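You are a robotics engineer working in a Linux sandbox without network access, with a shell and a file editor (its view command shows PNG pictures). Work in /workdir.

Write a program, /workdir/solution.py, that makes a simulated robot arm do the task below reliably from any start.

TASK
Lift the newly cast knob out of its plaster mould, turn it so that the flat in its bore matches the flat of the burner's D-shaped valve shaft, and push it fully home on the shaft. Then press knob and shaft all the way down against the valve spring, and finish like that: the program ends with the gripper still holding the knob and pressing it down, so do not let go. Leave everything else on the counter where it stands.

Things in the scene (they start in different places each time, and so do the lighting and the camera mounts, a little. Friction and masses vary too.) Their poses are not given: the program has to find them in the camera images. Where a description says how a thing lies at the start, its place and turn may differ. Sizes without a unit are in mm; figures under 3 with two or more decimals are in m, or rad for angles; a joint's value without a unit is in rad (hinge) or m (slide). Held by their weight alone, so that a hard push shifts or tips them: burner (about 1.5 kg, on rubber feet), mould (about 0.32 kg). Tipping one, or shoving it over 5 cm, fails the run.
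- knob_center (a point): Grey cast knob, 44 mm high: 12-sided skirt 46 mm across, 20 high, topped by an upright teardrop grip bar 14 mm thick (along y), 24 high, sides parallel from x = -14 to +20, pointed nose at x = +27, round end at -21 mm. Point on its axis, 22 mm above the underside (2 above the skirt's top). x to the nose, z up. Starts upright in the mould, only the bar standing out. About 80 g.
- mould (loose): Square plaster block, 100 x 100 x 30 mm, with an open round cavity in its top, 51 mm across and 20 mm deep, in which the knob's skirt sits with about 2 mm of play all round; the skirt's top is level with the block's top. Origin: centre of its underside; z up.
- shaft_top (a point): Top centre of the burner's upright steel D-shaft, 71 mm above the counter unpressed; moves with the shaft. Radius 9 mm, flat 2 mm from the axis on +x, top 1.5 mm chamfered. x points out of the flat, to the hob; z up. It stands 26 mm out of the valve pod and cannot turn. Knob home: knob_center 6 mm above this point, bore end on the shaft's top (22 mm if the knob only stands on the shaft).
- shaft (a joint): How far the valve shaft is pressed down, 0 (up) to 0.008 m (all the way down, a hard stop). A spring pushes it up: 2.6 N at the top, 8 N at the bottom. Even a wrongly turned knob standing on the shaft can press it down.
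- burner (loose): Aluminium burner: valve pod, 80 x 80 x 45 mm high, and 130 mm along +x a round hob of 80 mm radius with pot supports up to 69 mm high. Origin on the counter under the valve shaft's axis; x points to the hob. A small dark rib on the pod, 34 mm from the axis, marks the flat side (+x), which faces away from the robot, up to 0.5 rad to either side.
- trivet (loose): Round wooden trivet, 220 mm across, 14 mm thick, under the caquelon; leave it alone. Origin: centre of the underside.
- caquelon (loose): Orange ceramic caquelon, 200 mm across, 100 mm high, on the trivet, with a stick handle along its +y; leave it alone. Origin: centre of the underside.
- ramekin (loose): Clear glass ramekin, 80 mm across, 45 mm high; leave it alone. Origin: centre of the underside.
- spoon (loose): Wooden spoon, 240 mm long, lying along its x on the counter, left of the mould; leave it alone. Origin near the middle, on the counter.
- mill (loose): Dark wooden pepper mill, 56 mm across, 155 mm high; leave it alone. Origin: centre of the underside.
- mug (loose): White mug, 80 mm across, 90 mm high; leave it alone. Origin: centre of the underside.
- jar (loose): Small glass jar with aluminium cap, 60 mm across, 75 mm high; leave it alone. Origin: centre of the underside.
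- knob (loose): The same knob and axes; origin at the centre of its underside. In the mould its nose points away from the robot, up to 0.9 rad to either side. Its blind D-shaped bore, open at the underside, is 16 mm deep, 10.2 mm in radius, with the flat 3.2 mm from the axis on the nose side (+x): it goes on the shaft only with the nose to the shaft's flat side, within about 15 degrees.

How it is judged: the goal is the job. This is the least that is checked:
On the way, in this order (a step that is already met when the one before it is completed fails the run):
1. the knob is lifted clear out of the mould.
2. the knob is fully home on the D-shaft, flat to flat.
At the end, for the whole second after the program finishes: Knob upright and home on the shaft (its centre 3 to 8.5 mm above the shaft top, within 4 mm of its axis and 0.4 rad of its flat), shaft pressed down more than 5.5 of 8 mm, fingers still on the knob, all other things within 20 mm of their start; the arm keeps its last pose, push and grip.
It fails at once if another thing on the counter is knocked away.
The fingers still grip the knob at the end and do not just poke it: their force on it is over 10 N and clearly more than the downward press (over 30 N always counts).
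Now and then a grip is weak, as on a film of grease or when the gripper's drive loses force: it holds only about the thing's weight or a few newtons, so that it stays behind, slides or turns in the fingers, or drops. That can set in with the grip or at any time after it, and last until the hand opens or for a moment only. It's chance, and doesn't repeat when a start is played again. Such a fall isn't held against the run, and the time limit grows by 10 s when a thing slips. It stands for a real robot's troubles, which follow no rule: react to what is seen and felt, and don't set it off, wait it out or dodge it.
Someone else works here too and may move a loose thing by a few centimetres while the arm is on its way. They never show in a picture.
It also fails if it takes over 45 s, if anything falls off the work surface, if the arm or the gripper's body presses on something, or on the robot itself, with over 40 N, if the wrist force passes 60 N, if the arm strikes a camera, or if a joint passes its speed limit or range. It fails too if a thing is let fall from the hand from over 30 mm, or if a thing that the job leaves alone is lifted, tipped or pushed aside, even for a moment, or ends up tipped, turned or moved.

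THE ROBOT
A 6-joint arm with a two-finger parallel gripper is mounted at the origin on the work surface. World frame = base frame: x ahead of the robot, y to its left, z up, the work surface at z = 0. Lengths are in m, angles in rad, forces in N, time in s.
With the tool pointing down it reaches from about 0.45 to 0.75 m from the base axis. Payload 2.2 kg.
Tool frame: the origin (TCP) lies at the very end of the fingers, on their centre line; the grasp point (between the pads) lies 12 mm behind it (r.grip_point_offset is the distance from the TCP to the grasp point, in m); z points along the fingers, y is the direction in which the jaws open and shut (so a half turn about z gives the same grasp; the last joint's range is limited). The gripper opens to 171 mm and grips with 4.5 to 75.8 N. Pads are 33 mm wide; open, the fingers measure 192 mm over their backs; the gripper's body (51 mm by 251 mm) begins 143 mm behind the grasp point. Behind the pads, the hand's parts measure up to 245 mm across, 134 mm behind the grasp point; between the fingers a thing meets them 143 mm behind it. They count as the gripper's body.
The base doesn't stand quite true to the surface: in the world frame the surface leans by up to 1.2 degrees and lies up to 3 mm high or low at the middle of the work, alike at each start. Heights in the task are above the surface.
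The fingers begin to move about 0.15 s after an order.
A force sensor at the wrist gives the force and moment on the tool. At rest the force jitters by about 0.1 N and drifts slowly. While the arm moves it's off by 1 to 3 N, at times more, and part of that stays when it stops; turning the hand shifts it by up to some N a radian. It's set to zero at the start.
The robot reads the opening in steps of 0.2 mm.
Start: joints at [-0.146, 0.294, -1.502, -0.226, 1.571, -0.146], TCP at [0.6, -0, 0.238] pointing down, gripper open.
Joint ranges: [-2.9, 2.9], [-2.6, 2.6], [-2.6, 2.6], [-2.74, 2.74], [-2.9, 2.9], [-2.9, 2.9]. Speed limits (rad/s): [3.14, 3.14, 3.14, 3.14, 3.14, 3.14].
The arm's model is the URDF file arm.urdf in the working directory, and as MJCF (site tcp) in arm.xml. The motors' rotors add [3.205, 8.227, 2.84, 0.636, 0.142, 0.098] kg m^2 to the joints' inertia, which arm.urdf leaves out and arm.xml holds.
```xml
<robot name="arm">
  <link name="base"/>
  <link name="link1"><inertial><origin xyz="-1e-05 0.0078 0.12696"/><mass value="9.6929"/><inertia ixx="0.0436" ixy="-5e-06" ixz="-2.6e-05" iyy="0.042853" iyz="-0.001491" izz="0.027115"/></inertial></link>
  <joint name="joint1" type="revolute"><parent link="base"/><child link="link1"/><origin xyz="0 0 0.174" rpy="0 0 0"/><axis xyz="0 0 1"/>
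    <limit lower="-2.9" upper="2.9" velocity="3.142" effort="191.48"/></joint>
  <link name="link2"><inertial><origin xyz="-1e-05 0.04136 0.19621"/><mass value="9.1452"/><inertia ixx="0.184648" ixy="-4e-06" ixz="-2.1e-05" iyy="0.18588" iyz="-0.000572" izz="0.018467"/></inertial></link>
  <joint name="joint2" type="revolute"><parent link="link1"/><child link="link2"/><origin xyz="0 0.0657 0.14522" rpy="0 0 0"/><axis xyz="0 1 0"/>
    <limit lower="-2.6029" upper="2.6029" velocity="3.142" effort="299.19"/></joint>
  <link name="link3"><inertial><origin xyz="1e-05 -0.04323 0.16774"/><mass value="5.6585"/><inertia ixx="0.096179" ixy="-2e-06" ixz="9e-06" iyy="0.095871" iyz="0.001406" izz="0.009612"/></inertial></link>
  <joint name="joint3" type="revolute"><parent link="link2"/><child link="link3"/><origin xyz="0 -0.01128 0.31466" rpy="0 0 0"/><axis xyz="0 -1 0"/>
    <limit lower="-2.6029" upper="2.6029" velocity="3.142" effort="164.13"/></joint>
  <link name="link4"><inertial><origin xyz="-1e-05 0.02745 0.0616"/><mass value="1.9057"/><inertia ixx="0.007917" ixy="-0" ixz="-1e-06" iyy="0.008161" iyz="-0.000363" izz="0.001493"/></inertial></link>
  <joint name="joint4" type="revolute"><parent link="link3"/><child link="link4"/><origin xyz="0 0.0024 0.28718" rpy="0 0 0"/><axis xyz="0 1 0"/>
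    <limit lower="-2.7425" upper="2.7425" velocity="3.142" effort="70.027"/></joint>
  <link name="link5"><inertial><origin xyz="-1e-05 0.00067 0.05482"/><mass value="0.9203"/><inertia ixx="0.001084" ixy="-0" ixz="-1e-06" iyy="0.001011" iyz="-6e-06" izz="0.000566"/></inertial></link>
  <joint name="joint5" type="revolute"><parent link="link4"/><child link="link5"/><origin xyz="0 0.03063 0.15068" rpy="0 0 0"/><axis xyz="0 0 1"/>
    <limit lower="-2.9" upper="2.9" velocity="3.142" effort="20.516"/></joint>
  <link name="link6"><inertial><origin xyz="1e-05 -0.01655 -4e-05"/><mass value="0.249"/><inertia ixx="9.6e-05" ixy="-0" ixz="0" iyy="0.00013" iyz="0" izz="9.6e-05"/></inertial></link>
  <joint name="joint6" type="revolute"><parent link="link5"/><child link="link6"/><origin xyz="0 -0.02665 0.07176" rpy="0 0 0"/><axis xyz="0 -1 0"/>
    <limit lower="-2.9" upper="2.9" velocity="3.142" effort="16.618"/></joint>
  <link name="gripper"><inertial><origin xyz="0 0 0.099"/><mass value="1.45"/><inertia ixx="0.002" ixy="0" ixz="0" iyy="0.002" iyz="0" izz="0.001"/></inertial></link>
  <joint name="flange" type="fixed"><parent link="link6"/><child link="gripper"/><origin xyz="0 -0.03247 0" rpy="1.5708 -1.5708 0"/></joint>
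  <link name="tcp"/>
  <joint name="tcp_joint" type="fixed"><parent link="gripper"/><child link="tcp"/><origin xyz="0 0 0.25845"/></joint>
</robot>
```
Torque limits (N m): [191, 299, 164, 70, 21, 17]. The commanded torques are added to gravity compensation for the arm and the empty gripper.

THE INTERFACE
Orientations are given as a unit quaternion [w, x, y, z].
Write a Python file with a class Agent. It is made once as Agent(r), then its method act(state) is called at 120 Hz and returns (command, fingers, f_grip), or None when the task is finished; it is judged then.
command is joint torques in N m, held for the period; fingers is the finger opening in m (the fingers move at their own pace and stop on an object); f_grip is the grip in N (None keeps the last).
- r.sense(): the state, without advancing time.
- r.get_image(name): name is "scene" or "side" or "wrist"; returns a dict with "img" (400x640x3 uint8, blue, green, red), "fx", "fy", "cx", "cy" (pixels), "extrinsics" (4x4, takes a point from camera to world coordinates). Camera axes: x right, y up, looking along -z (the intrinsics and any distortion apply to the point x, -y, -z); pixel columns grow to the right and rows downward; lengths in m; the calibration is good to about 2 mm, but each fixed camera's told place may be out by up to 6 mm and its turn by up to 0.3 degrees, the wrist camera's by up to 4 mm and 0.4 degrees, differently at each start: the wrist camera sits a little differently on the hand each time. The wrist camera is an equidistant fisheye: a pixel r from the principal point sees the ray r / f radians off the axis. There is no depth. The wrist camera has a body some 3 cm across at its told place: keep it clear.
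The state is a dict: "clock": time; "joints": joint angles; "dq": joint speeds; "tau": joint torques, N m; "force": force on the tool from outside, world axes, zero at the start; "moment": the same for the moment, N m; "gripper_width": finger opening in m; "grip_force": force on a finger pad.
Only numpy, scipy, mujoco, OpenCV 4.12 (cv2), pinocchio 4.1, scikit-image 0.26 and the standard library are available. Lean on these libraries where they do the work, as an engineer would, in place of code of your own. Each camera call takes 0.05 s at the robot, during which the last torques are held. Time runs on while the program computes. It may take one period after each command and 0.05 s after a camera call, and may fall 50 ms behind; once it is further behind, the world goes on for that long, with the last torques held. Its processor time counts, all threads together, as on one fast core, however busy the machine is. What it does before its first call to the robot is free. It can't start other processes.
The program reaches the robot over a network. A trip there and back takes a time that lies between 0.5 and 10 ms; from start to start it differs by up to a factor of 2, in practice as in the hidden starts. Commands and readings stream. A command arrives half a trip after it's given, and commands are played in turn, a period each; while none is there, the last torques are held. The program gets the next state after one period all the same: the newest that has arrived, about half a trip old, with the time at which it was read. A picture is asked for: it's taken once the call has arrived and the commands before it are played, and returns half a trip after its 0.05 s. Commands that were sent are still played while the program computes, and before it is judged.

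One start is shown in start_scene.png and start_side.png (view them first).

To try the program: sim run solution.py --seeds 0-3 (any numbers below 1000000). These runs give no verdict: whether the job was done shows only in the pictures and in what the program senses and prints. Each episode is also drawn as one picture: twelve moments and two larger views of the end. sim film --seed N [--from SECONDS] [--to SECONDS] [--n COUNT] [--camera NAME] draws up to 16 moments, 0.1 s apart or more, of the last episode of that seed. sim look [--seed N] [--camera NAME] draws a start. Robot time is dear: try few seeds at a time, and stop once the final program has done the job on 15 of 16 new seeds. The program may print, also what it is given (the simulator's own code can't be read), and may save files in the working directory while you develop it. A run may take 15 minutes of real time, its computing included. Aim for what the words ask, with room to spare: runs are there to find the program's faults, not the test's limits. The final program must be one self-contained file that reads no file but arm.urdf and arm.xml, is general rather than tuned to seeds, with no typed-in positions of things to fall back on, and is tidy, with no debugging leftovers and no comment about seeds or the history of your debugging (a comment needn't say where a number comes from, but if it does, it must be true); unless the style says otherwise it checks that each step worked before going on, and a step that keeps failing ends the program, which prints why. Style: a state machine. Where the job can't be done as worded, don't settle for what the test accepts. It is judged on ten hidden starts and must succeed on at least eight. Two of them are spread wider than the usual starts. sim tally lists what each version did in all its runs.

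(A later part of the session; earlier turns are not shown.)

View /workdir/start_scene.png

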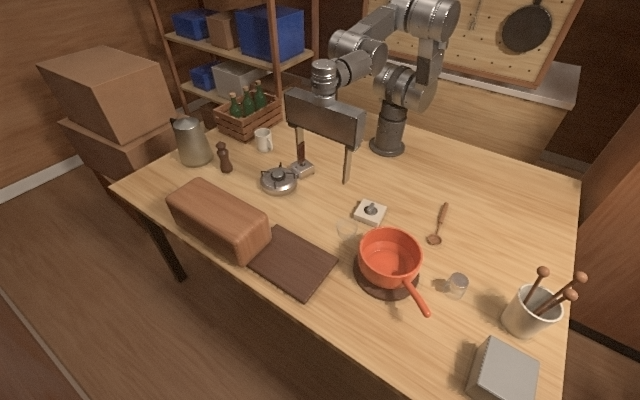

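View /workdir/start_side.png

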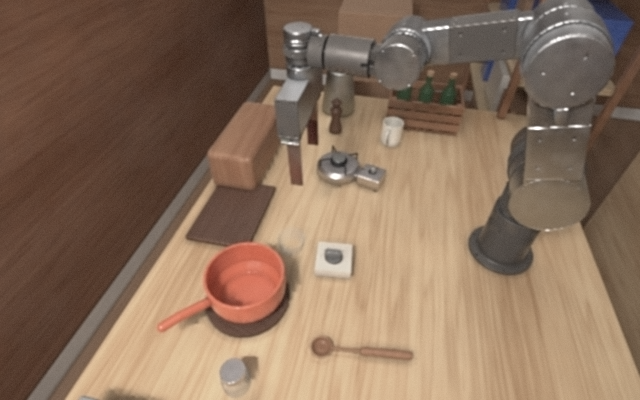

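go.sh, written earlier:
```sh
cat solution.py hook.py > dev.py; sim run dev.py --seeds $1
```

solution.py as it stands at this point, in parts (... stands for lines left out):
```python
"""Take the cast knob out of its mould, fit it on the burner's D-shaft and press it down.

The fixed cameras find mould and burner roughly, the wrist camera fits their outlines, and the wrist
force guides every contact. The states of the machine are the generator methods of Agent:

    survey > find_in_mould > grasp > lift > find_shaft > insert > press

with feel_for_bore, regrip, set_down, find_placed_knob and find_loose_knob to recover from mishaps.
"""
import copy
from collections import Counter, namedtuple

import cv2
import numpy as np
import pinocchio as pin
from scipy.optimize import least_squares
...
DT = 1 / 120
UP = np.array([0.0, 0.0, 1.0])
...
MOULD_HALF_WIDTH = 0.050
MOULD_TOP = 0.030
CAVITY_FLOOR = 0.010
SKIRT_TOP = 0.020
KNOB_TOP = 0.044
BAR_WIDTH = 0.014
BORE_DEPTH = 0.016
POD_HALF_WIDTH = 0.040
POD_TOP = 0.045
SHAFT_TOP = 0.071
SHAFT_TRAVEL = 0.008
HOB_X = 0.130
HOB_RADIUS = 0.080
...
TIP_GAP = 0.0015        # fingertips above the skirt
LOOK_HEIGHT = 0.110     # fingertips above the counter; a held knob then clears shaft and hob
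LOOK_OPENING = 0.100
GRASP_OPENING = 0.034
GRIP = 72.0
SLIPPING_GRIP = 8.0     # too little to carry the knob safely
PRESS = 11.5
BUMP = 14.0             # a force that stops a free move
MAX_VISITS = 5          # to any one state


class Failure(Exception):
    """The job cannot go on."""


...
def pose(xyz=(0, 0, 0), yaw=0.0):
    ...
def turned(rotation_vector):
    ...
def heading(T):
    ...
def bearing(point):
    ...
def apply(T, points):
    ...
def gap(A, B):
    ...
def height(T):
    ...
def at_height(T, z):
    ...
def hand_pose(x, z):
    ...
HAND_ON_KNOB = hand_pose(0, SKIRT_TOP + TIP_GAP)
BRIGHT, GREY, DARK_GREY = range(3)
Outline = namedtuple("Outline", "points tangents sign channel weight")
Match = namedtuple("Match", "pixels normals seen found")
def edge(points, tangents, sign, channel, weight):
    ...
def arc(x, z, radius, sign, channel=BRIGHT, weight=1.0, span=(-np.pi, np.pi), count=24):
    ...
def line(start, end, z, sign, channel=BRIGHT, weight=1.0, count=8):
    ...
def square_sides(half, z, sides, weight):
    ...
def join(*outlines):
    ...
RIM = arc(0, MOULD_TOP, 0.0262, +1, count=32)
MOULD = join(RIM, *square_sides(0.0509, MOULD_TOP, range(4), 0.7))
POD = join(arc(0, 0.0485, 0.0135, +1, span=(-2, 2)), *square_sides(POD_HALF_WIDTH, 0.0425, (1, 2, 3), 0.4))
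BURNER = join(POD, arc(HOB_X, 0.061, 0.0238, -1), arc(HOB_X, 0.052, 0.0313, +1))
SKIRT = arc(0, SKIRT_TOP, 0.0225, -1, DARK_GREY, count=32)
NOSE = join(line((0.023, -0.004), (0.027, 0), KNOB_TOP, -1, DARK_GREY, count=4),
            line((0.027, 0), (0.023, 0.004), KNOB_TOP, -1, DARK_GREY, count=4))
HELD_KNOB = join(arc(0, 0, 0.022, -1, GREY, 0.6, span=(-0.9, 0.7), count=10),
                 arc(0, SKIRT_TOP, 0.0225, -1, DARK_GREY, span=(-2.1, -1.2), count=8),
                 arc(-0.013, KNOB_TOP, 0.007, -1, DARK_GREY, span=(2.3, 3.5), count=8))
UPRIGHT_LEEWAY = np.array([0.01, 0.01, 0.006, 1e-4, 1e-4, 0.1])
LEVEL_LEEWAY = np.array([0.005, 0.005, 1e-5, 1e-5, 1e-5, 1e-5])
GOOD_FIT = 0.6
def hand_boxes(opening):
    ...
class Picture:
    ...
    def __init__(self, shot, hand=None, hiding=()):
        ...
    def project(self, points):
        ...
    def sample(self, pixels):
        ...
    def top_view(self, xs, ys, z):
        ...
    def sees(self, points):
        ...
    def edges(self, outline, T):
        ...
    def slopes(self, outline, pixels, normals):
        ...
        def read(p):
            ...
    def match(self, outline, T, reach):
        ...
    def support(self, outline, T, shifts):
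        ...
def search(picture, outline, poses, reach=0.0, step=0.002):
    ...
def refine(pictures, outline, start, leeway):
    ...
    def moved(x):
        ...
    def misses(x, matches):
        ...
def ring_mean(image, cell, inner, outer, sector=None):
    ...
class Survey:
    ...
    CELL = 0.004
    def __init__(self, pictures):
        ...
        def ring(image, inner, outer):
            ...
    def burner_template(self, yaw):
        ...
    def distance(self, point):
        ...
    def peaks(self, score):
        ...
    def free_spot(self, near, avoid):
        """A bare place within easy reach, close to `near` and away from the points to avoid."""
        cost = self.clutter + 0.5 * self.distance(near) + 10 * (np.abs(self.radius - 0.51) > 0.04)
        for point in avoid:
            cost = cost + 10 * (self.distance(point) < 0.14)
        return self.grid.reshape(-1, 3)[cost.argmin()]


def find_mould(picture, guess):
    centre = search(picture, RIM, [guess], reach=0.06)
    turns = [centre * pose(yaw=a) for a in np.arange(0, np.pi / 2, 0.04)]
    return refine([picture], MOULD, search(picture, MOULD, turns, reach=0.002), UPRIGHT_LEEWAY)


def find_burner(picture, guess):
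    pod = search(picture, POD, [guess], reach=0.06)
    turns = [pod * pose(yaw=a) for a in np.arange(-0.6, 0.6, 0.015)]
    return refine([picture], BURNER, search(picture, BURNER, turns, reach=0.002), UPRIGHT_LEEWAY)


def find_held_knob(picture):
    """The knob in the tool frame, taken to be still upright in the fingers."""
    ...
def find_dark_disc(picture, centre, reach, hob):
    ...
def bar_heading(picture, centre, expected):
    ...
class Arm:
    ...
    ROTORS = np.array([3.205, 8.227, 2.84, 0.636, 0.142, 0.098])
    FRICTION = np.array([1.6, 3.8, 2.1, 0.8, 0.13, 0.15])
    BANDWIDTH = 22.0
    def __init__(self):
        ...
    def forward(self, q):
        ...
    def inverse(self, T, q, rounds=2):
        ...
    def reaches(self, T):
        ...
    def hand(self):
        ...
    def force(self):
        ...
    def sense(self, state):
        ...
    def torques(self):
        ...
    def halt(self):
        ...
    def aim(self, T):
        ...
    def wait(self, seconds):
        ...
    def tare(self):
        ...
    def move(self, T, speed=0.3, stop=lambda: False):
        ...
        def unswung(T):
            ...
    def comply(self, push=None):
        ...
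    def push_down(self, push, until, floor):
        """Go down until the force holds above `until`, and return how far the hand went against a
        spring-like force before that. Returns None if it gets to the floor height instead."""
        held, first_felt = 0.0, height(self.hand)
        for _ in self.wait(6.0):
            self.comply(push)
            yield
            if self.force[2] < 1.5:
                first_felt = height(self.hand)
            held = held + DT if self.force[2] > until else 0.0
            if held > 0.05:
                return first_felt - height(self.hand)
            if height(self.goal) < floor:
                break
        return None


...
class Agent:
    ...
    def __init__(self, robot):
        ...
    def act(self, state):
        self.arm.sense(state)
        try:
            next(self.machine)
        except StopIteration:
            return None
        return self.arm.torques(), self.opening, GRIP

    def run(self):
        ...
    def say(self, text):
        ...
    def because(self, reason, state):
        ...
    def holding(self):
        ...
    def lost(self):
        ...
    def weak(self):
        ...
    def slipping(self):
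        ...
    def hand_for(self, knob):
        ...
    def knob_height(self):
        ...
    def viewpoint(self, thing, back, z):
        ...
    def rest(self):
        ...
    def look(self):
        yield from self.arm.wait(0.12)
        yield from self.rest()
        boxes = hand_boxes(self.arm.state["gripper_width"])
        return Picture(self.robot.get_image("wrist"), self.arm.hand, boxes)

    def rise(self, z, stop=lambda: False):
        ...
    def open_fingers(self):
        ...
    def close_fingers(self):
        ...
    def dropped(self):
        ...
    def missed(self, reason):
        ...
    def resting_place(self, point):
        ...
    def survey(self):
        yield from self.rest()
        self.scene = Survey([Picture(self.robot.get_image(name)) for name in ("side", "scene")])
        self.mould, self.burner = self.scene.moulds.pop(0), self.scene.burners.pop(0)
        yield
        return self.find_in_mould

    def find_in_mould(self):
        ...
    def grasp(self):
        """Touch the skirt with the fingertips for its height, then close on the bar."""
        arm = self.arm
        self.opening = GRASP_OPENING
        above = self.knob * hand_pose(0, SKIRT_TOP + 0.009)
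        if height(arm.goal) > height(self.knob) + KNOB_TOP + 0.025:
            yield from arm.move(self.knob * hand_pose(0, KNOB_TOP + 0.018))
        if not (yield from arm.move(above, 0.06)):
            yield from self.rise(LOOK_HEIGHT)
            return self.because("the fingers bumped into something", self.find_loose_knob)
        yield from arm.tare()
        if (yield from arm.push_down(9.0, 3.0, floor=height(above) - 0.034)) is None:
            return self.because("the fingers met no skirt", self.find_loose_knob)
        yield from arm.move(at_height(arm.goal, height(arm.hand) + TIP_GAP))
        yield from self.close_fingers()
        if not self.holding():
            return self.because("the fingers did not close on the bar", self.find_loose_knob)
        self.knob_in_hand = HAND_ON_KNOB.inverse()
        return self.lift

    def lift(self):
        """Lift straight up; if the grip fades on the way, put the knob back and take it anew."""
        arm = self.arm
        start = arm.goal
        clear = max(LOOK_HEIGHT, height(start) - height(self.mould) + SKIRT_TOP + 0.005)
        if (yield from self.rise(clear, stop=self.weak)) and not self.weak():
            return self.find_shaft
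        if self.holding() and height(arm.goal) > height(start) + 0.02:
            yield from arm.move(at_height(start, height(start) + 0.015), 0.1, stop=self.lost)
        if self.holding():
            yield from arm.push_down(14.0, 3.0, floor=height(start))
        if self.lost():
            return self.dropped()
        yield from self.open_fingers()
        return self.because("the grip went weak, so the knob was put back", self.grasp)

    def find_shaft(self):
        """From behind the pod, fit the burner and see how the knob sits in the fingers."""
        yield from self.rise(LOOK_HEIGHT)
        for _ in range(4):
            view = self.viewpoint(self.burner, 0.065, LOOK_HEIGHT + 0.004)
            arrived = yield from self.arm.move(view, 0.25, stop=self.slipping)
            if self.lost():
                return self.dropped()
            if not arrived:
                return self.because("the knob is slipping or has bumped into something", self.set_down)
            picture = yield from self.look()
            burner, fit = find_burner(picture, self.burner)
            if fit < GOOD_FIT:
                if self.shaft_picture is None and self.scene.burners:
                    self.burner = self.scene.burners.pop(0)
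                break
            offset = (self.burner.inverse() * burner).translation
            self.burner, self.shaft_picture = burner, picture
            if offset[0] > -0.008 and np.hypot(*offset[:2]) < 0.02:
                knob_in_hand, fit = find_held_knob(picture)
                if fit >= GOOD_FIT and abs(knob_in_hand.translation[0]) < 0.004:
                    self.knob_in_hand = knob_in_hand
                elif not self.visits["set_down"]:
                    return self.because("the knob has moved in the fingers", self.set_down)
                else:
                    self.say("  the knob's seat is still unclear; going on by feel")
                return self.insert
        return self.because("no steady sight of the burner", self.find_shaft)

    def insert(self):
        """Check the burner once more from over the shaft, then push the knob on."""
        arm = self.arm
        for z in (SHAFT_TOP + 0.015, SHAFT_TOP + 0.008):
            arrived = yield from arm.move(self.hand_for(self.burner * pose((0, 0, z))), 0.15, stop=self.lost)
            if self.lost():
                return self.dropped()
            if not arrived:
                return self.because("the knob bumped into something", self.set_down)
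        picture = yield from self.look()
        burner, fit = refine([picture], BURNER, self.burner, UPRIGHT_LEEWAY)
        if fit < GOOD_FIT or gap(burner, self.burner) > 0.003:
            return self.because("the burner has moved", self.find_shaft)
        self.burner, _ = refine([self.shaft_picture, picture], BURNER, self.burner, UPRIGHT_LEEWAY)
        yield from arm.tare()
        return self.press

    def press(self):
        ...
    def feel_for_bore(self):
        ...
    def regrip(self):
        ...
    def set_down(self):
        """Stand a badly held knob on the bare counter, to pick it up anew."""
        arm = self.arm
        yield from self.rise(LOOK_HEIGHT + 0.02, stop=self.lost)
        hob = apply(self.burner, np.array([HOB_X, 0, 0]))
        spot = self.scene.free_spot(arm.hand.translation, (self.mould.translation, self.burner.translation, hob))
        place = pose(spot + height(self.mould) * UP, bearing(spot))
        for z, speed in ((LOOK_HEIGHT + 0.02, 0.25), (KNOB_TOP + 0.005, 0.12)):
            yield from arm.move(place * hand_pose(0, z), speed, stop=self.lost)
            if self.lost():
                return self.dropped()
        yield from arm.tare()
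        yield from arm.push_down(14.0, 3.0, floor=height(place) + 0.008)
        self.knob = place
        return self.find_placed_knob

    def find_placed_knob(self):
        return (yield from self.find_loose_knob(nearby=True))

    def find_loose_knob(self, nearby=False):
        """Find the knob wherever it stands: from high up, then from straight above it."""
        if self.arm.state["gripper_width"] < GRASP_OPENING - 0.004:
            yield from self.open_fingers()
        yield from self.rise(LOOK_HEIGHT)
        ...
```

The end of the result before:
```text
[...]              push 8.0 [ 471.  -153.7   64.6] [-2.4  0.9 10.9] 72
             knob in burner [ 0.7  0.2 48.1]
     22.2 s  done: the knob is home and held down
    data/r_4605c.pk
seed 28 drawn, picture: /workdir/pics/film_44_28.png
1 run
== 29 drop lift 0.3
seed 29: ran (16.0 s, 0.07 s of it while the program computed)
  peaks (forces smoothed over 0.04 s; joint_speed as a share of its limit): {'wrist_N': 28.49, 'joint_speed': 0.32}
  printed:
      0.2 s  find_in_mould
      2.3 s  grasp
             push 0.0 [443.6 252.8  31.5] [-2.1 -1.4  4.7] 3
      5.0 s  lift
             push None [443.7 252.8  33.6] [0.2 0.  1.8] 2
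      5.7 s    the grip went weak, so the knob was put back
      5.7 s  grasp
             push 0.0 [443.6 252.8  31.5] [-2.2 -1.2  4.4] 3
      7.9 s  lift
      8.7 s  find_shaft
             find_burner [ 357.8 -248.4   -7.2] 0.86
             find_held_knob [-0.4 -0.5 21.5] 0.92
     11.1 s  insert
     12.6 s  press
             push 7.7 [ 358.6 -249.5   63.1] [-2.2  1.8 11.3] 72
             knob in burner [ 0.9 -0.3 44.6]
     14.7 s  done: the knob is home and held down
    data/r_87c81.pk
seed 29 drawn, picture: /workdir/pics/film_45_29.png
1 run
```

```bash
cd /workdir; python3 - <<'E'
s=open('solution.py').read()
def rep(a,b):
    global s
    assert a in s,a
    s=s.replace(a,b)
def between(a,b,t):
    global s
    i=s.index(a); j=s.index(b,i) if b else len(s); s=s[:i]+t+s[j:]
rep("MAX_VISITS = 5 ","MAX_VISITS = 6 ")
rep("cost = self.clutter +","cost = 3 * self.clutter +")
rep('"the grip went weak, so the knob was put back"','"the lift did not hold, so the knob was put back"')
between("    def find_shaft","    def insert",'''    def find_shaft(self):
        """From behind the pod, fit the burner; a poor fit gets one more look from higher up."""
        yield from self.rise(LOOK_HEIGHT)
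        heights = [LOOK_HEIGHT + 0.004, LOOK_HEIGHT + 0.07]
        for _ in range(4):
            view = self.viewpoint(self.burner, 0.065, heights[0])
            arrived = yield from self.arm.move(view, 0.25, stop=self.slipping)
            if self.lost():
                return self.dropped()
            if not arrived:
                return self.because("the knob is slipping or has bumped into something", self.set_down)
            picture = yield from self.look()
            burner, fit = find_burner(picture, self.burner)
            if fit < GOOD_FIT:
                heights.pop(0)
                if not heights:
                    break
                continue
            offset = (self.burner.inverse() * burner).translation
            self.burner, self.shaft_picture = burner, picture
            if offset[0] > -0.008 and np.hypot(*offset[:2]) < 0.02:
                return self.check_grasp
        if self.shaft_picture is None and self.scene.burners:
            self.burner = self.scene.burners.pop(0)
        return self.because("no steady sight of the burner", self.find_shaft)

    def check_grasp(self):
        """See how the knob sits in the fingers; the same camera saw the shaft, so its errors cancel."""
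        knob_in_hand, fit = find_held_knob(self.shaft_picture)
        yield
        if fit >= GOOD_FIT and abs(knob_in_hand.translation[0]) < 0.004:
            self.knob_in_hand = knob_in_hand
            return self.insert
        if self.visits["set_down"]:
            return self.because("the knob's seat is still unclear; going on by feel", self.insert)
        return self.because("the knob has moved in the fingers", self.set_down)

''')
rep("find_shaft > insert","find_shaft > check_grasp > insert")
rep('''        knob_in_hand, fit = find_held_knob(self.shaft_picture)
        yield
''','''        yield from self.rest()
        knob_in_hand, fit = find_held_knob(self.shaft_picture)
''')
between("        for z, speed in ((LOOK_HEIGHT + 0.02","        yield from arm.tare()",'''        arrived = yield from arm.move(place * hand_pose(0, LOOK_HEIGHT + 0.02), 0.25, stop=self.lost)
        if arrived:
            yield from arm.move(place * hand_pose(0, KNOB_TOP + 0.005), 0.12, stop=self.lost)
        if self.lost():
            return self.dropped()
        if not arrived:
            return self.because("the way to the free spot is blocked", self.set_down)
''')
rep('''        return None

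    # ------------------------------------------------------------ recovery''','''        self.say(f"  spring travel {travel * 1000:.1f} mm, knob {self.knob_height() * 1000:.0f} mm up, "
                 f"press {arm.force[2]:.1f} N, grip {arm.state['grip_force']:.0f} N")
        return None

    # ------------------------------------------------------------ recovery''')
rep('''    def find_placed_knob(self):
''','''    def find_placed_knob(self):
        """Find the knob where it was just set down."""
''')
rep('''def find_mould(picture, guess):
''','''def find_mould(picture, guess):
    """Pose and fit of the mould near guess: its cavity first, then the turn of its sides."""
''')
rep('''def find_burner(picture, guess):
''','''def find_burner(picture, guess):
    """Pose and fit of the burner near guess: its pod first, then the direction of the hob."""
''')
open('solution.py','w').write(s)
E
sed -n 470,760p solution.py; awk 'length>115' solution.py; wc -l solution.py
```

```bash
cd /workdir; sim run solution.py --seeds 1000-1015 > final.log; grep -v -e ' survey' -e drawn final.log | awk '/^seed/{printf "\n%s\n",$0;next} /peaks/{sub(/.*limit\): /,"");print;next} /printed/{next} {$1=$1; printf "%s | ",$0}'
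```

```text
    def move(self, T, speed=0.3, stop=lambda: False):
        """Move smoothly to T, swinging round the base. Stops short and returns False if `stop`
        holds or the hand bumps into something."""
        def unswung(T):
            angle = bearing(T.translation)
            return angle, pose(yaw=-angle) * T

        if not self.reaches(T):
            raise Failure(f"{np.round(T.translation, 3)} is out of the arm's reach")
        (a0, start), (a1, end) = unswung(self.goal), unswung(T)
        turn = pin.log3(end.rotation @ start.rotation.T)
        distance = np.linalg.norm(T.translation - self.goal.translation)
        duration = 0.3 + max(distance / speed, np.linalg.norm(turn) / 1.2, abs(a1 - a0) / 1.2)
        force_before = np.linalg.norm(self.force)
        u, pace = 0.0, 1.0
        while u < 1 and pace > 0:
            if np.linalg.norm(self.force) > force_before + BUMP:
                self.halt()
                return False
            if pace < 1 or stop():
                pace -= DT / 0.15
            u = min(u + max(pace, 0) * DT / duration, 1)
            s = u ** 3 * (10 - 15 * u + 6 * u * u)
            self.aim(pose(yaw=a0 + s * (a1 - a0)) * pin.SE3(
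                pin.exp3(s * turn) @ start.rotation, (1 - s) * start.translation + s * end.translation))
            yield
        return pace == 1

    def comply(self, push=None):
        """One period of giving way to side forces and, if given, of moving toward a downward push."""
        side = self.force[:2] - np.clip(self.force[:2], -1.2, 1.2)
        rise = 0.0 if push is None else 0.0015 * (self.force[2] - push)
        self.aim(pose(np.clip(np.r_[0.0012 * side, rise], -0.025, 0.025) * DT) * self.goal)

    def push_down(self, push, until, floor):
        """Go down until the force holds above `until`, and return how far the hand went against a
        spring-like force before that. Returns None if it gets to the floor height instead."""
        held, first_felt = 0.0, height(self.hand)
        for _ in self.wait(6.0):
            self.comply(push)
            yield
            if self.force[2] < 1.5:
                first_felt = height(self.hand)
            held = held + DT if self.force[2] > until else 0.0
            if held > 0.05:
                return first_felt - height(self.hand)
            if height(self.goal) < floor:
                break
        return None


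# ---------------------------------------------------------------- task

class Agent:
    """The state machine. Each state yields once a period and returns the next state."""

    def __init__(self, robot):
        self.robot = robot
        self.arm = Arm()
        self.opening = LOOK_OPENING
        self.scene = None
        self.mould = self.burner = self.knob = None     # last known poses
        self.knob_in_hand = HAND_ON_KNOB.inverse()
        self.shaft_picture = None
        self.visits = Counter()
        self.machine = self.run()

    def act(self, state):
        self.arm.sense(state)
        try:
            next(self.machine)
        except StopIteration:
            return None
        return self.arm.torques(), self.opening, GRIP

    def run(self):
        state = self.survey
        try:
            while state is not None:
                self.visits[state.__name__] += 1
                if self.visits[state.__name__] > MAX_VISITS:
                    raise Failure(f"{state.__name__} keeps failing")
                self.say(state.__name__)
                state = yield from state()
            self.say("done: the knob is home and held down")
        except Failure as failure:
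            self.say(f"giving up: {failure}")

    # ------------------------------------------------------------ helpers

    def say(self, text):
        print(f"{self.arm.state['clock']:5.1f} s  {text}")

    def because(self, reason, state):
        self.say(f"  {reason}")
        return state

    def holding(self):
        return abs(self.arm.state["gripper_width"] - BAR_WIDTH) < 0.002

    def lost(self):
        return not self.holding()

    def weak(self):
        return self.lost() or self.arm.state["grip_force"] < 0.7 * GRIP

    def slipping(self):
        return self.lost() or self.arm.state["grip_force"] < SLIPPING_GRIP

    def hand_for(self, knob):
        return knob * self.knob_in_hand.inverse()

    def knob_height(self):
        """Of the held knob's underside, above the burner's base."""
        return height(self.arm.hand * self.knob_in_hand) - height(self.burner)

    def viewpoint(self, thing, back, z):
        """A hand pose behind a thing, as far back as asked or as the arm can fold."""
        for x in np.linspace(-back, 0.02, 9):
            if self.arm.reaches(thing * hand_pose(x, z)):
                break
        return thing * hand_pose(x, z)

    def rest(self):
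        """Leave the arm to its friction, which holds it while pictures are taken and worked on."""
        self.arm.coasting = True
        yield
        self.arm.coasting = False

    def look(self):
        yield from self.arm.wait(0.12)
        yield from self.rest()
        boxes = hand_boxes(self.arm.state["gripper_width"])
        return Picture(self.robot.get_image("wrist"), self.arm.hand, boxes)

    def rise(self, z, stop=lambda: False):
        """Go straight up until the fingertips are z above the counter; False if stopped short."""
        z += height(self.mould)
        if height(self.arm.goal) > z - 0.004:
            return True
        return (yield from self.arm.move(at_height(self.arm.goal, z), 0.15, stop))

    def open_fingers(self):
        self.opening = GRASP_OPENING
        yield from self.arm.wait(0.45)

    def close_fingers(self):
        self.opening = 0.0
        for _ in self.arm.wait(0.55):
            self.arm.comply()
            yield

    def dropped(self):
        """Note where the knob was last held."""
        self.knob = self.arm.hand * self.knob_in_hand
        return self.because("the knob is not in the fingers", self.find_loose_knob)

    def missed(self, reason):
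        """After a failed insertion: first look again, next time take the knob anew."""
        return self.because(reason, self.find_shaft if self.visits["insert"] % 2 else self.set_down)

    def resting_place(self, point):
        """Where the underside of a knob seen at this point is, and if that is the shaft or the cavity."""
        for thing, half_width, top, seat in ((self.burner, POD_HALF_WIDTH, POD_TOP, SHAFT_TOP),
                                             (self.mould, MOULD_HALF_WIDTH, MOULD_TOP, CAVITY_FLOOR)):
            offset = apply(thing.inverse(), point)[:2]
            if np.linalg.norm(offset) < 0.012:
                return thing.translation + seat * UP, True
            if np.abs(offset).max() < half_width:
                return np.r_[point[:2], height(thing) + top], False
        return np.r_[point[:2], height(self.mould)], False

    # ------------------------------------------------------------ the job

    def survey(self):
        yield from self.rest()
        self.scene = Survey([Picture(self.robot.get_image(name)) for name in ("side", "scene")])
        self.mould, self.burner = self.scene.moulds.pop(0), self.scene.burners.pop(0)
        yield
        return self.find_in_mould

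    def find_in_mould(self):
        """Look from above, then from close by until the knob is right under the hand."""
        yield from self.rise(LOOK_HEIGHT)
        self.opening = LOOK_OPENING
        nose = 0.0 if self.knob is None else heading(self.knob)     # at the start, away from the robot
        view = self.viewpoint(pose(self.mould.translation, nose), 0.02, LOOK_HEIGHT)
        for _ in range(4):
            yield from self.arm.move(view)
            picture = yield from self.look()
            mould, fit = find_mould(picture, self.mould)
            if fit < GOOD_FIT:
                break
            self.mould = mould
            centre = mould.translation + CAVITY_FLOOR * UP
            self.knob = pose(centre, bar_heading(picture, centre, nose))
            view = self.knob * hand_pose(0, KNOB_TOP + 0.018)
            if gap(view, picture.hand) < 0.006 and height(picture.hand) < height(view) + 0.01:
                return self.grasp
            self.opening = 0.07
        if self.knob is None and self.scene.moulds:
            self.mould = self.scene.moulds.pop(0)
        return self.because("no steady sight of the mould", self.find_in_mould)

    def grasp(self):
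        """Touch the skirt with the fingertips for its height, then close on the bar."""
        arm = self.arm
        self.opening = GRASP_OPENING
        above = self.knob * hand_pose(0, SKIRT_TOP + 0.009)
        if height(arm.goal) > height(self.knob) + KNOB_TOP + 0.025:
            yield from arm.move(self.knob * hand_pose(0, KNOB_TOP + 0.018))
        if not (yield from arm.move(above, 0.06)):
            yield from self.rise(LOOK_HEIGHT)
            return self.because("the fingers bumped into something", self.find_loose_knob)
        yield from arm.tare()
        if (yield from arm.push_down(9.0, 3.0, floor=height(above) - 0.034)) is None:
            return self.because("the fingers met no skirt", self.find_loose_knob)
        yield from arm.move(at_height(arm.goal, height(arm.hand) + TIP_GAP))
        yield from self.close_fingers()
        if not self.holding():
            return self.because("the fingers did not close on the bar", self.find_loose_knob)
        self.knob_in_hand = HAND_ON_KNOB.inverse()
        return self.lift

    def lift(self):
        """Lift straight up; if the grip fades on the way, put the knob back and take it anew."""
        arm = self.arm
        start = arm.goal
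        clear = max(LOOK_HEIGHT, height(start) - height(self.mould) + SKIRT_TOP + 0.005)
        if (yield from self.rise(clear, stop=self.weak)) and not self.weak():
            return self.find_shaft
        if self.holding() and height(arm.goal) > height(start) + 0.02:
            yield from arm.move(at_height(start, height(start) + 0.015), 0.1, stop=self.lost)
        if self.holding():
            yield from arm.push_down(14.0, 3.0, floor=height(start))
        if self.lost():
            return self.dropped()
        yield from self.open_fingers()
        return self.because("the lift did not hold, so the knob was put back", self.grasp)

    def find_shaft(self):
        """From behind the pod, fit the burner; a poor fit gets one more look from higher up."""
        yield from self.rise(LOOK_HEIGHT)
        heights = [LOOK_HEIGHT + 0.004, LOOK_HEIGHT + 0.07]
        for _ in range(4):
            view = self.viewpoint(self.burner, 0.065, heights[0])
            arrived = yield from self.arm.move(view, 0.25, stop=self.slipping)
            if self.lost():
                return self.dropped()
            if not arrived:
                return self.because("the knob is slipping or has bumped into something", self.set_down)
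            picture = yield from self.look()
            burner, fit = find_burner(picture, self.burner)
            if fit < GOOD_FIT:
                heights.pop(0)
                if not heights:
                    break
                continue
            offset = (self.burner.inverse() * burner).translation
            self.burner, self.shaft_picture = burner, picture
            if offset[0] > -0.008 and np.hypot(*offset[:2]) < 0.02:
                return self.check_grasp
        if self.shaft_picture is None and self.scene.burners:
            self.burner = self.scene.burners.pop(0)
        return self.because("no steady sight of the burner", self.find_shaft)

    def check_grasp(self):
        """See how the knob sits in the fingers; the same camera saw the shaft, so its errors cancel."""
        yield from self.rest()
        knob_in_hand, fit = find_held_knob(self.shaft_picture)
        if fit >= GOOD_FIT and abs(knob_in_hand.translation[0]) < 0.004:
            self.knob_in_hand = knob_in_hand
            return self.insert
        if self.visits["set_down"]:
            return self.because("the knob's seat is still unclear; going on by feel", self.insert)
        return self.because("the knob has moved in the fingers", self.set_down)

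    def insert(self):
        """Check the burner once more from over the shaft, then push the knob on."""
        arm = self.arm
        for z in (SHAFT_TOP + 0.015, SHAFT_TOP + 0.008):
            arrived = yield from arm.move(self.hand_for(self.burner * pose((0, 0, z))), 0.15, stop=self.lost)
            if self.lost():
                return self.dropped()
            if not arrived:
                return self.because("the knob bumped into something", self.set_down)
        picture = yield from self.look()
        burner, fit = refine([picture], BURNER, self.burner, UPRIGHT_LEEWAY)
        if fit < GOOD_FIT or gap(burner, self.burner) > 0.003:
            return self.because("the burner has moved", self.find_shaft)
        self.burner, _ = refine([self.shaft_picture, picture], BURNER, self.burner, UPRIGHT_LEEWAY)
867 solution.py
```

```text

seed 1000: ran (12.86 s, 0.09 s of it while the program computed)
{'wrist_N': 26.0, 'joint_speed': 0.28}; upsets: ['burner was moved 30 mm at 0.5 s']
0.2 s find_in_mould | 2.1 s grasp | 4.7 s lift | 5.6 s find_shaft | 7.8 s check_grasp | 7.9 s insert | 9.3 s press | 11.6 s spring travel 7.8 mm, knob 46 mm up, press 11.3 N, grip 72 N | 11.6 s done: the knob is home and held down | 
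seed 1001: ran (13.67 s, 0.09 s of it while the program computed)
{'wrist_N': 26.78, 'joint_speed': 0.36}; upsets: ['burner was moved 31 mm at 7.0 s']
0.2 s find_in_mould | 2.5 s grasp | 5.0 s lift | 5.8 s find_shaft | 8.7 s check_grasp | 8.8 s insert | 10.2 s press | 12.4 s spring travel 7.7 mm, knob 46 mm up, press 12.4 N, grip 72 N | 12.4 s done: the knob is home and held down | 
seed 1002: ran (13.07 s, 0.1 s of it while the program computed)
{'wrist_N': 29.54, 'joint_speed': 0.45}
0.2 s find_in_mould | 2.4 s grasp | 5.3 s lift | 6.1 s find_shaft | 8.0 s check_grasp | 8.0 s insert | 9.4 s press | 11.8 s spring travel 7.7 mm, knob 44 mm up, press 11.7 N, grip 72 N | 11.8 s done: the knob is home and held down | 
seed 1003: ran (14.62 s, 0.09 s of it while the program computed)
{'wrist_N': 36.82, 'joint_speed': 0.39}; upsets: ['burner was moved 34 mm at 7.7 s']
0.2 s find_in_mould | 2.8 s grasp | 5.4 s lift | 6.2 s find_shaft | 9.7 s check_grasp | 9.8 s insert | 11.2 s press | 13.3 s spring travel 7.4 mm, knob 48 mm up, press 12.4 N, grip 72 N | 13.3 s done: the knob is home and held down | 
seed 1004: ran (14.48 s, 0.07 s of it while the program computed)
{'wrist_N': 25.08, 'joint_speed': 0.32}; upsets: ['burner was moved 32 mm at 7.7 s']
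0.2 s find_in_mould | 2.6 s grasp | 5.5 s lift | 6.4 s find_shaft | 9.6 s check_grasp | 9.6 s insert | 10.9 s press | 13.2 s spring travel 7.5 mm, knob 43 mm up, press 11.3 N, grip 72 N | 13.2 s done: the knob is home and held down | 
seed 1005: ran (13.12 s, 0.07 s of it while the program computed)
{'wrist_N': 30.79, 'joint_speed': 0.48}
0.2 s find_in_mould | 2.5 s grasp | 5.2 s lift | 6.0 s find_shaft | 8.1 s check_grasp | 8.2 s insert | 9.6 s press | 11.8 s spring travel 7.7 mm, knob 44 mm up, press 11.8 N, grip 72 N | 11.8 s done: the knob is home and held down | 
seed 1006: ran (13.18 s, 0.07 s of it while the program computed)
{'wrist_N': 35.31, 'joint_speed': 0.27}; upsets: ['burner was moved 27 mm at 6.8 s']
0.2 s find_in_mould | 2.5 s grasp | 4.9 s lift | 5.7 s find_shaft | 8.6 s check_grasp | 8.6 s insert | 10.0 s press | 11.9 s spring travel 7.7 mm, knob 49 mm up, press 12.3 N, grip 72 N | 11.9 s done: the knob is home and held down | 
seed 1007: ran (13.56 s, 0.1 s of it while the program computed)
{'wrist_N': 28.75, 'joint_speed': 0.31}; upsets: ['burner was moved 19 mm at 6.8 s']
0.2 s find_in_mould | 2.5 s grasp | 5.0 s lift | 5.9 s find_shaft | 8.7 s check_grasp | 8.8 s insert | 10.2 s press | 12.3 s spring travel 7.7 mm, knob 47 mm up, press 12.2 N, grip 72 N | 12.3 s done: the knob is home and held down | 
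seed 1008: ran (14.57 s, 0.07 s of it while the program computed)
{'wrist_N': 30.49, 'joint_speed': 0.54}; upsets: ['burner was moved 19 mm at 7.5 s']
0.2 s find_in_mould | 2.7 s grasp | 5.6 s lift | 6.4 s find_shaft | 9.5 s check_grasp | 9.5 s insert | 10.9 s press | 13.3 s spring travel 7.6 mm, knob 43 mm up, press 12.2 N, grip 72 N | 13.3 s done: the knob is home and held down | 
seed 1009: ran (13.07 s, 0.07 s of it while the program computed)
{'wrist_N': 36.03, 'joint_speed': 0.38}; upsets: ['burner was moved 32 mm at 6.5 s']
0.2 s find_in_mould | 2.2 s grasp | 4.8 s lift | 5.6 s find_shaft | 8.3 s check_grasp | 8.4 s insert | 9.8 s press | 11.8 s spring travel 7.5 mm, knob 49 mm up, press 12.1 N, grip 72 N | 11.8 s done: the knob is home and held down | 
seed 1010: ran (12.86 s, 0.07 s of it while the program computed)
{'wrist_N': 22.9, 'joint_speed': 0.39}
0.2 s find_in_mould | 2.6 s grasp | 5.0 s lift | 5.8 s find_shaft | 7.9 s check_grasp | 8.0 s insert | 9.4 s press | 11.6 s spring travel 7.7 mm, knob 49 mm up, press 11.8 N, grip 72 N | 11.6 s done: the knob is home and held down | 
seed 1011: ran (27.77 s, 0.09 s of it while the program computed)
{'wrist_N': 22.34, 'joint_speed': 0.32}; upsets: ['burner was moved 32 mm at 6.6 s']
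0.2 s find_in_mould | 2.6 s grasp | 5.1 s lift | 5.9 s find_shaft | 8.2 s check_grasp | 8.3 s the knob has moved in the fingers | 8.3 s set_down | 12.2 s find_placed_knob | 14.9 s grasp | 18.1 s lift | 18.8 s the lift did not hold, so the knob was put back | 18.8 s grasp | 21.0 s lift | 21.9 s find_shaft | 23.0 s check_grasp | 23.0 s the knob's seat is still unclear; going on by feel | 23.0 s insert | 24.3 s press | 26.5 s spring travel 7.9 mm, knob 47 mm up, press 11.5 N, grip 72 N | 26.5 s done: the knob is home and held down | 
seed 1012: ran (12.7 s, 0.08 s of it while the program computed)
{'wrist_N': 33.23, 'joint_speed': 0.6}
0.2 s find_in_mould | 2.4 s grasp | 5.0 s lift | 5.8 s find_shaft | 7.7 s check_grasp | 7.8 s insert | 9.2 s press | 11.4 s spring travel 7.5 mm, knob 45 mm up, press 12.0 N, grip 72 N | 11.4 s done: the knob is home and held down | 
seed 1013: ran (13.59 s, 0.09 s of it while the program computed)
{'wrist_N': 40.42, 'joint_speed': 0.36}; upsets: ['burner was moved 30 mm at 6.9 s']
0.2 s find_in_mould | 2.3 s grasp | 4.9 s lift | 5.8 s find_shaft | 8.6 s check_grasp | 8.7 s insert | 10.1 s press | 12.3 s spring travel 7.6 mm, knob 46 mm up, press 12.1 N, grip 72 N | 12.3 s done: the knob is home and held down | 
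seed 1014: ran (13.75 s, 0.11 s of it while the program computed)
{'wrist_N': 25.72, 'joint_speed': 0.39}
0.2 s find_in_mould | 2.5 s grasp | 5.2 s lift | 6.1 s find_shaft | 8.7 s check_grasp | 8.8 s insert | 10.2 s press | 12.4 s spring travel 7.9 mm, knob 45 mm up, press 11.9 N, grip 72 N | 12.4 s done: the knob is home and held down | 
seed 1015: ran (12.96 s, 0.07 s of it while the program computed)
{'wrist_N': 23.09, 'joint_speed': 0.38}; upsets: ['burner was moved 29 mm at 6.4 s']
0.2 s find_in_mould | 2.4 s grasp | 5.0 s lift | 5.8 s find_shaft | 7.9 s check_grasp | 8.0 s insert | 9.4 s press | 11.7 s spring travel 7.9 mm, knob 47 mm up, press 12.1 N, grip 72 N | 11.7 s done: the knob is home and held down | 16 run |
```

```bash
cd /workdir; python3 - <<'E'
import cv2,numpy as np,re
F=re.findall(r'picture: (\S+)',open('final.log').read()); T=[]
for f in F:
    I=cv2.imread(f); T.append(np.hstack([I[700:990,200:380],cv2.resize(I[750:1125,680:1130],(348,290))]))
cv2.imwrite('m.png',np.vstack([np.hstack(T[i:i+4]) for i in range(0,16,4)]))
E
sim film --seed 1011 --from 8.1 --to 26.5 --n 12 --camera wrist; sim tally | tail -30
```

View /workdir/m.png

```text
picture: /workdir/pics/part_1_1011.png
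versions 1-9: 34 runs
version 10, dev_20.py: 1 runs, on seeds 20; peak wrist force 42 N, highest fall 66 mm, largest shift of a thing to be left alone 0 mm
version 11, dev_21.py: 1 runs, on seeds 21; peak wrist force 35 N, highest fall 48 mm, largest shift of a thing to be left alone 0 mm
version 12, dev_22.py: 1 runs, on seeds 22; peak wrist force 6 N, highest fall 26 mm, largest shift of a thing to be left alone 0 mm
version 13, dev_23.py: 1 runs, on seeds 23; peak wrist force 36 N, highest fall 12 mm, largest shift of a thing to be left alone 0 mm
version 14, dev_24.py: 1 runs, on seeds 24; peak wrist force 33 N, highest fall 0 mm, largest shift of a thing to be left alone 0 mm
version 15, dev_25.py: 1 runs, on seeds 25; peak wrist force 21 N, highest fall 0 mm, largest shift of a thing to be left alone 0 mm
version 16, dev_26.py: 1 runs, on seeds 26; peak wrist force 31 N, highest fall 0 mm, largest shift of a thing to be left alone 0 mm
version 17, dev_27.py: 1 runs, on seeds 27; peak wrist force 27 N, highest fall 0 mm, largest shift of a thing to be left alone 0 mm
version 18, dev_23.py: 1 runs, on seeds 23; peak wrist force 36 N, highest fall 10 mm, largest shift of a thing to be left alone 0 mm
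version 19, dev_28.py: 1 runs, on seeds 28; peak wrist force 31 N, highest fall 63 mm, largest shift of a thing to be left alone 0 mm
version 20, dev_29.py: 1 runs, on seeds 29; peak wrist force 28 N, highest fall 0 mm, largest shift of a thing to be left alone 0 mm
version 21, solution.py as it stands: 16 runs, on seeds 1000-1015; peak wrist force 40 N, highest fall 0 mm, largest shift of a thing to be left alone 0 mm
```

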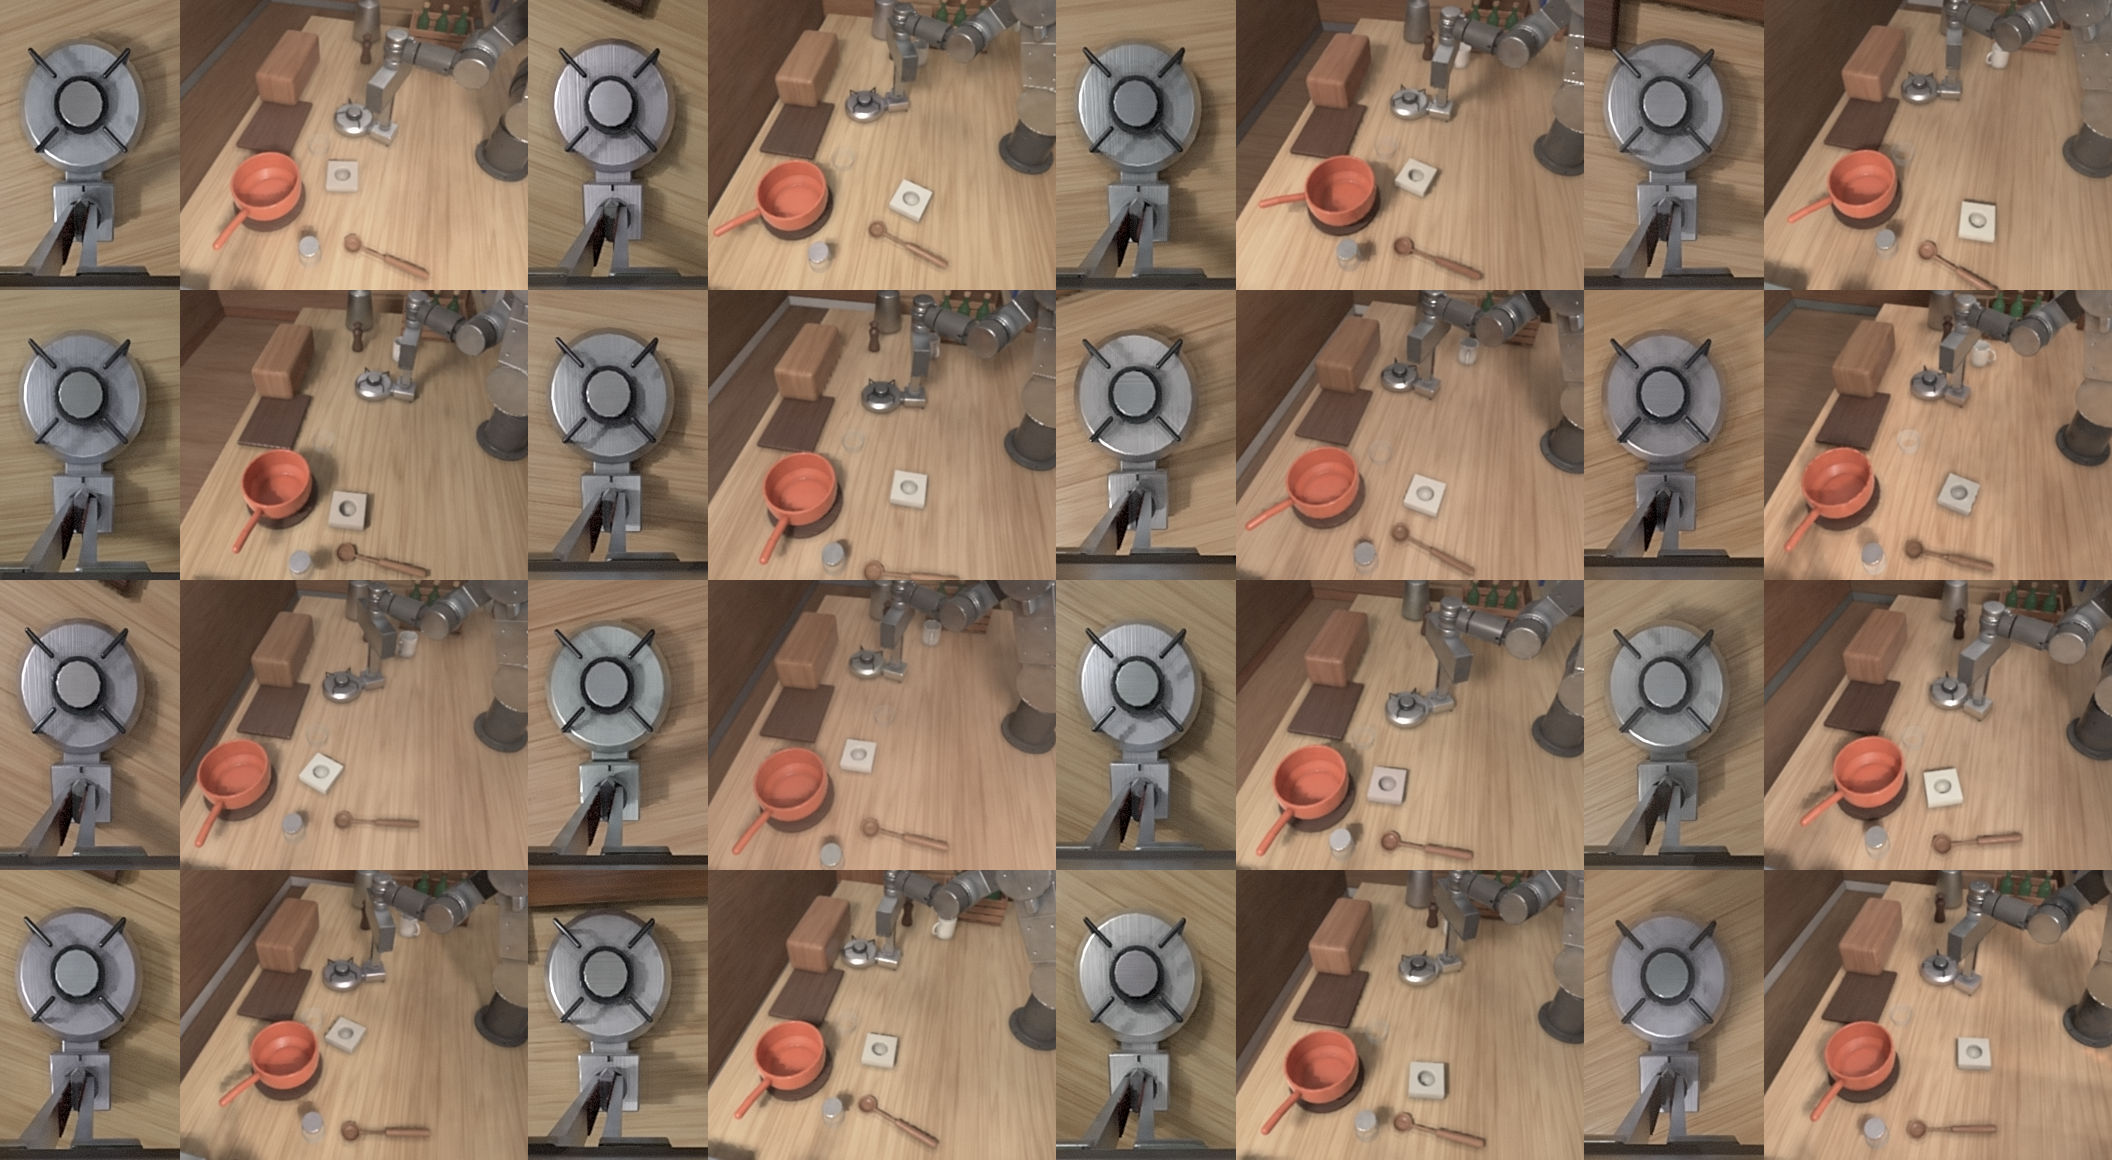

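View /workdir/pics/part_1_1011.png

```bash
cd /workdir; mkdir -p dev && mv probe*.py v.py t.py t2.py t3.py t4.py cal.py coarse.py hook.py inj.* go.sh dev.py m.png final.log data dev/; grep -n -i -E "seed|debug|open\(|pickle" solution.py; sim tally | tail -1; ls
```

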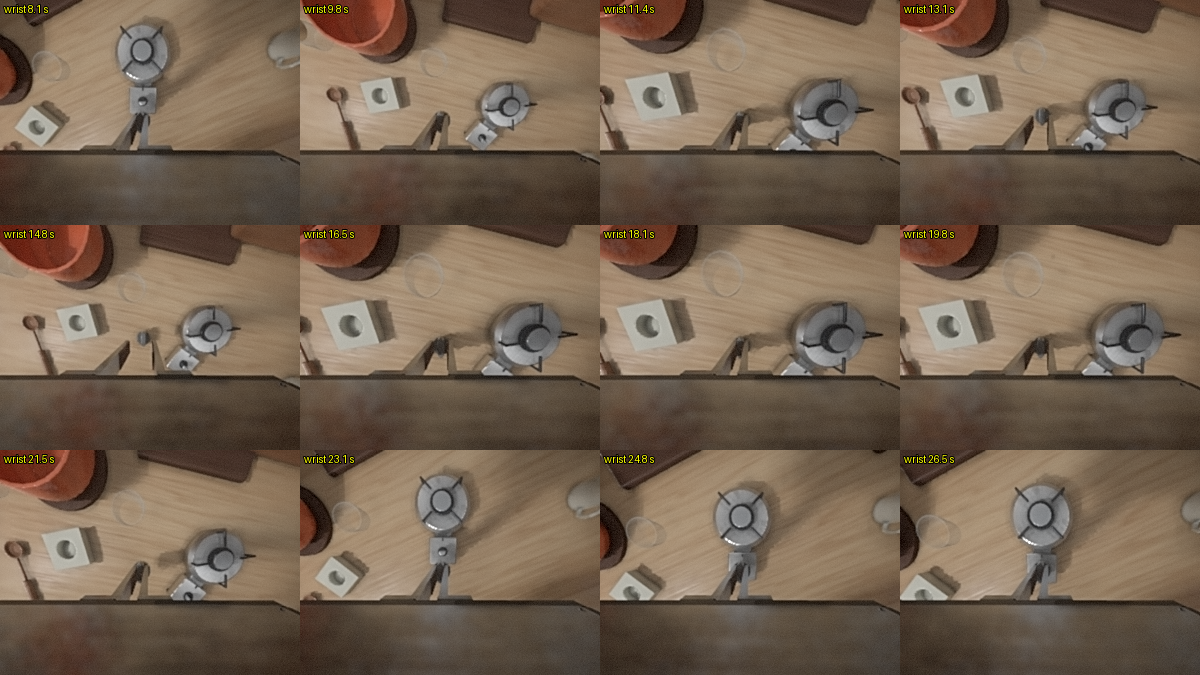

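```text
version 21, solution.py as it stands: 16 runs, on seeds 1000-1015; peak wrist force 40 N, highest fall 0 mm, largest shift of a thing to be left alone 0 mm
arm.urdf
arm.xml
dev
pics
solution.py
start_scene.png
start_side.png
```

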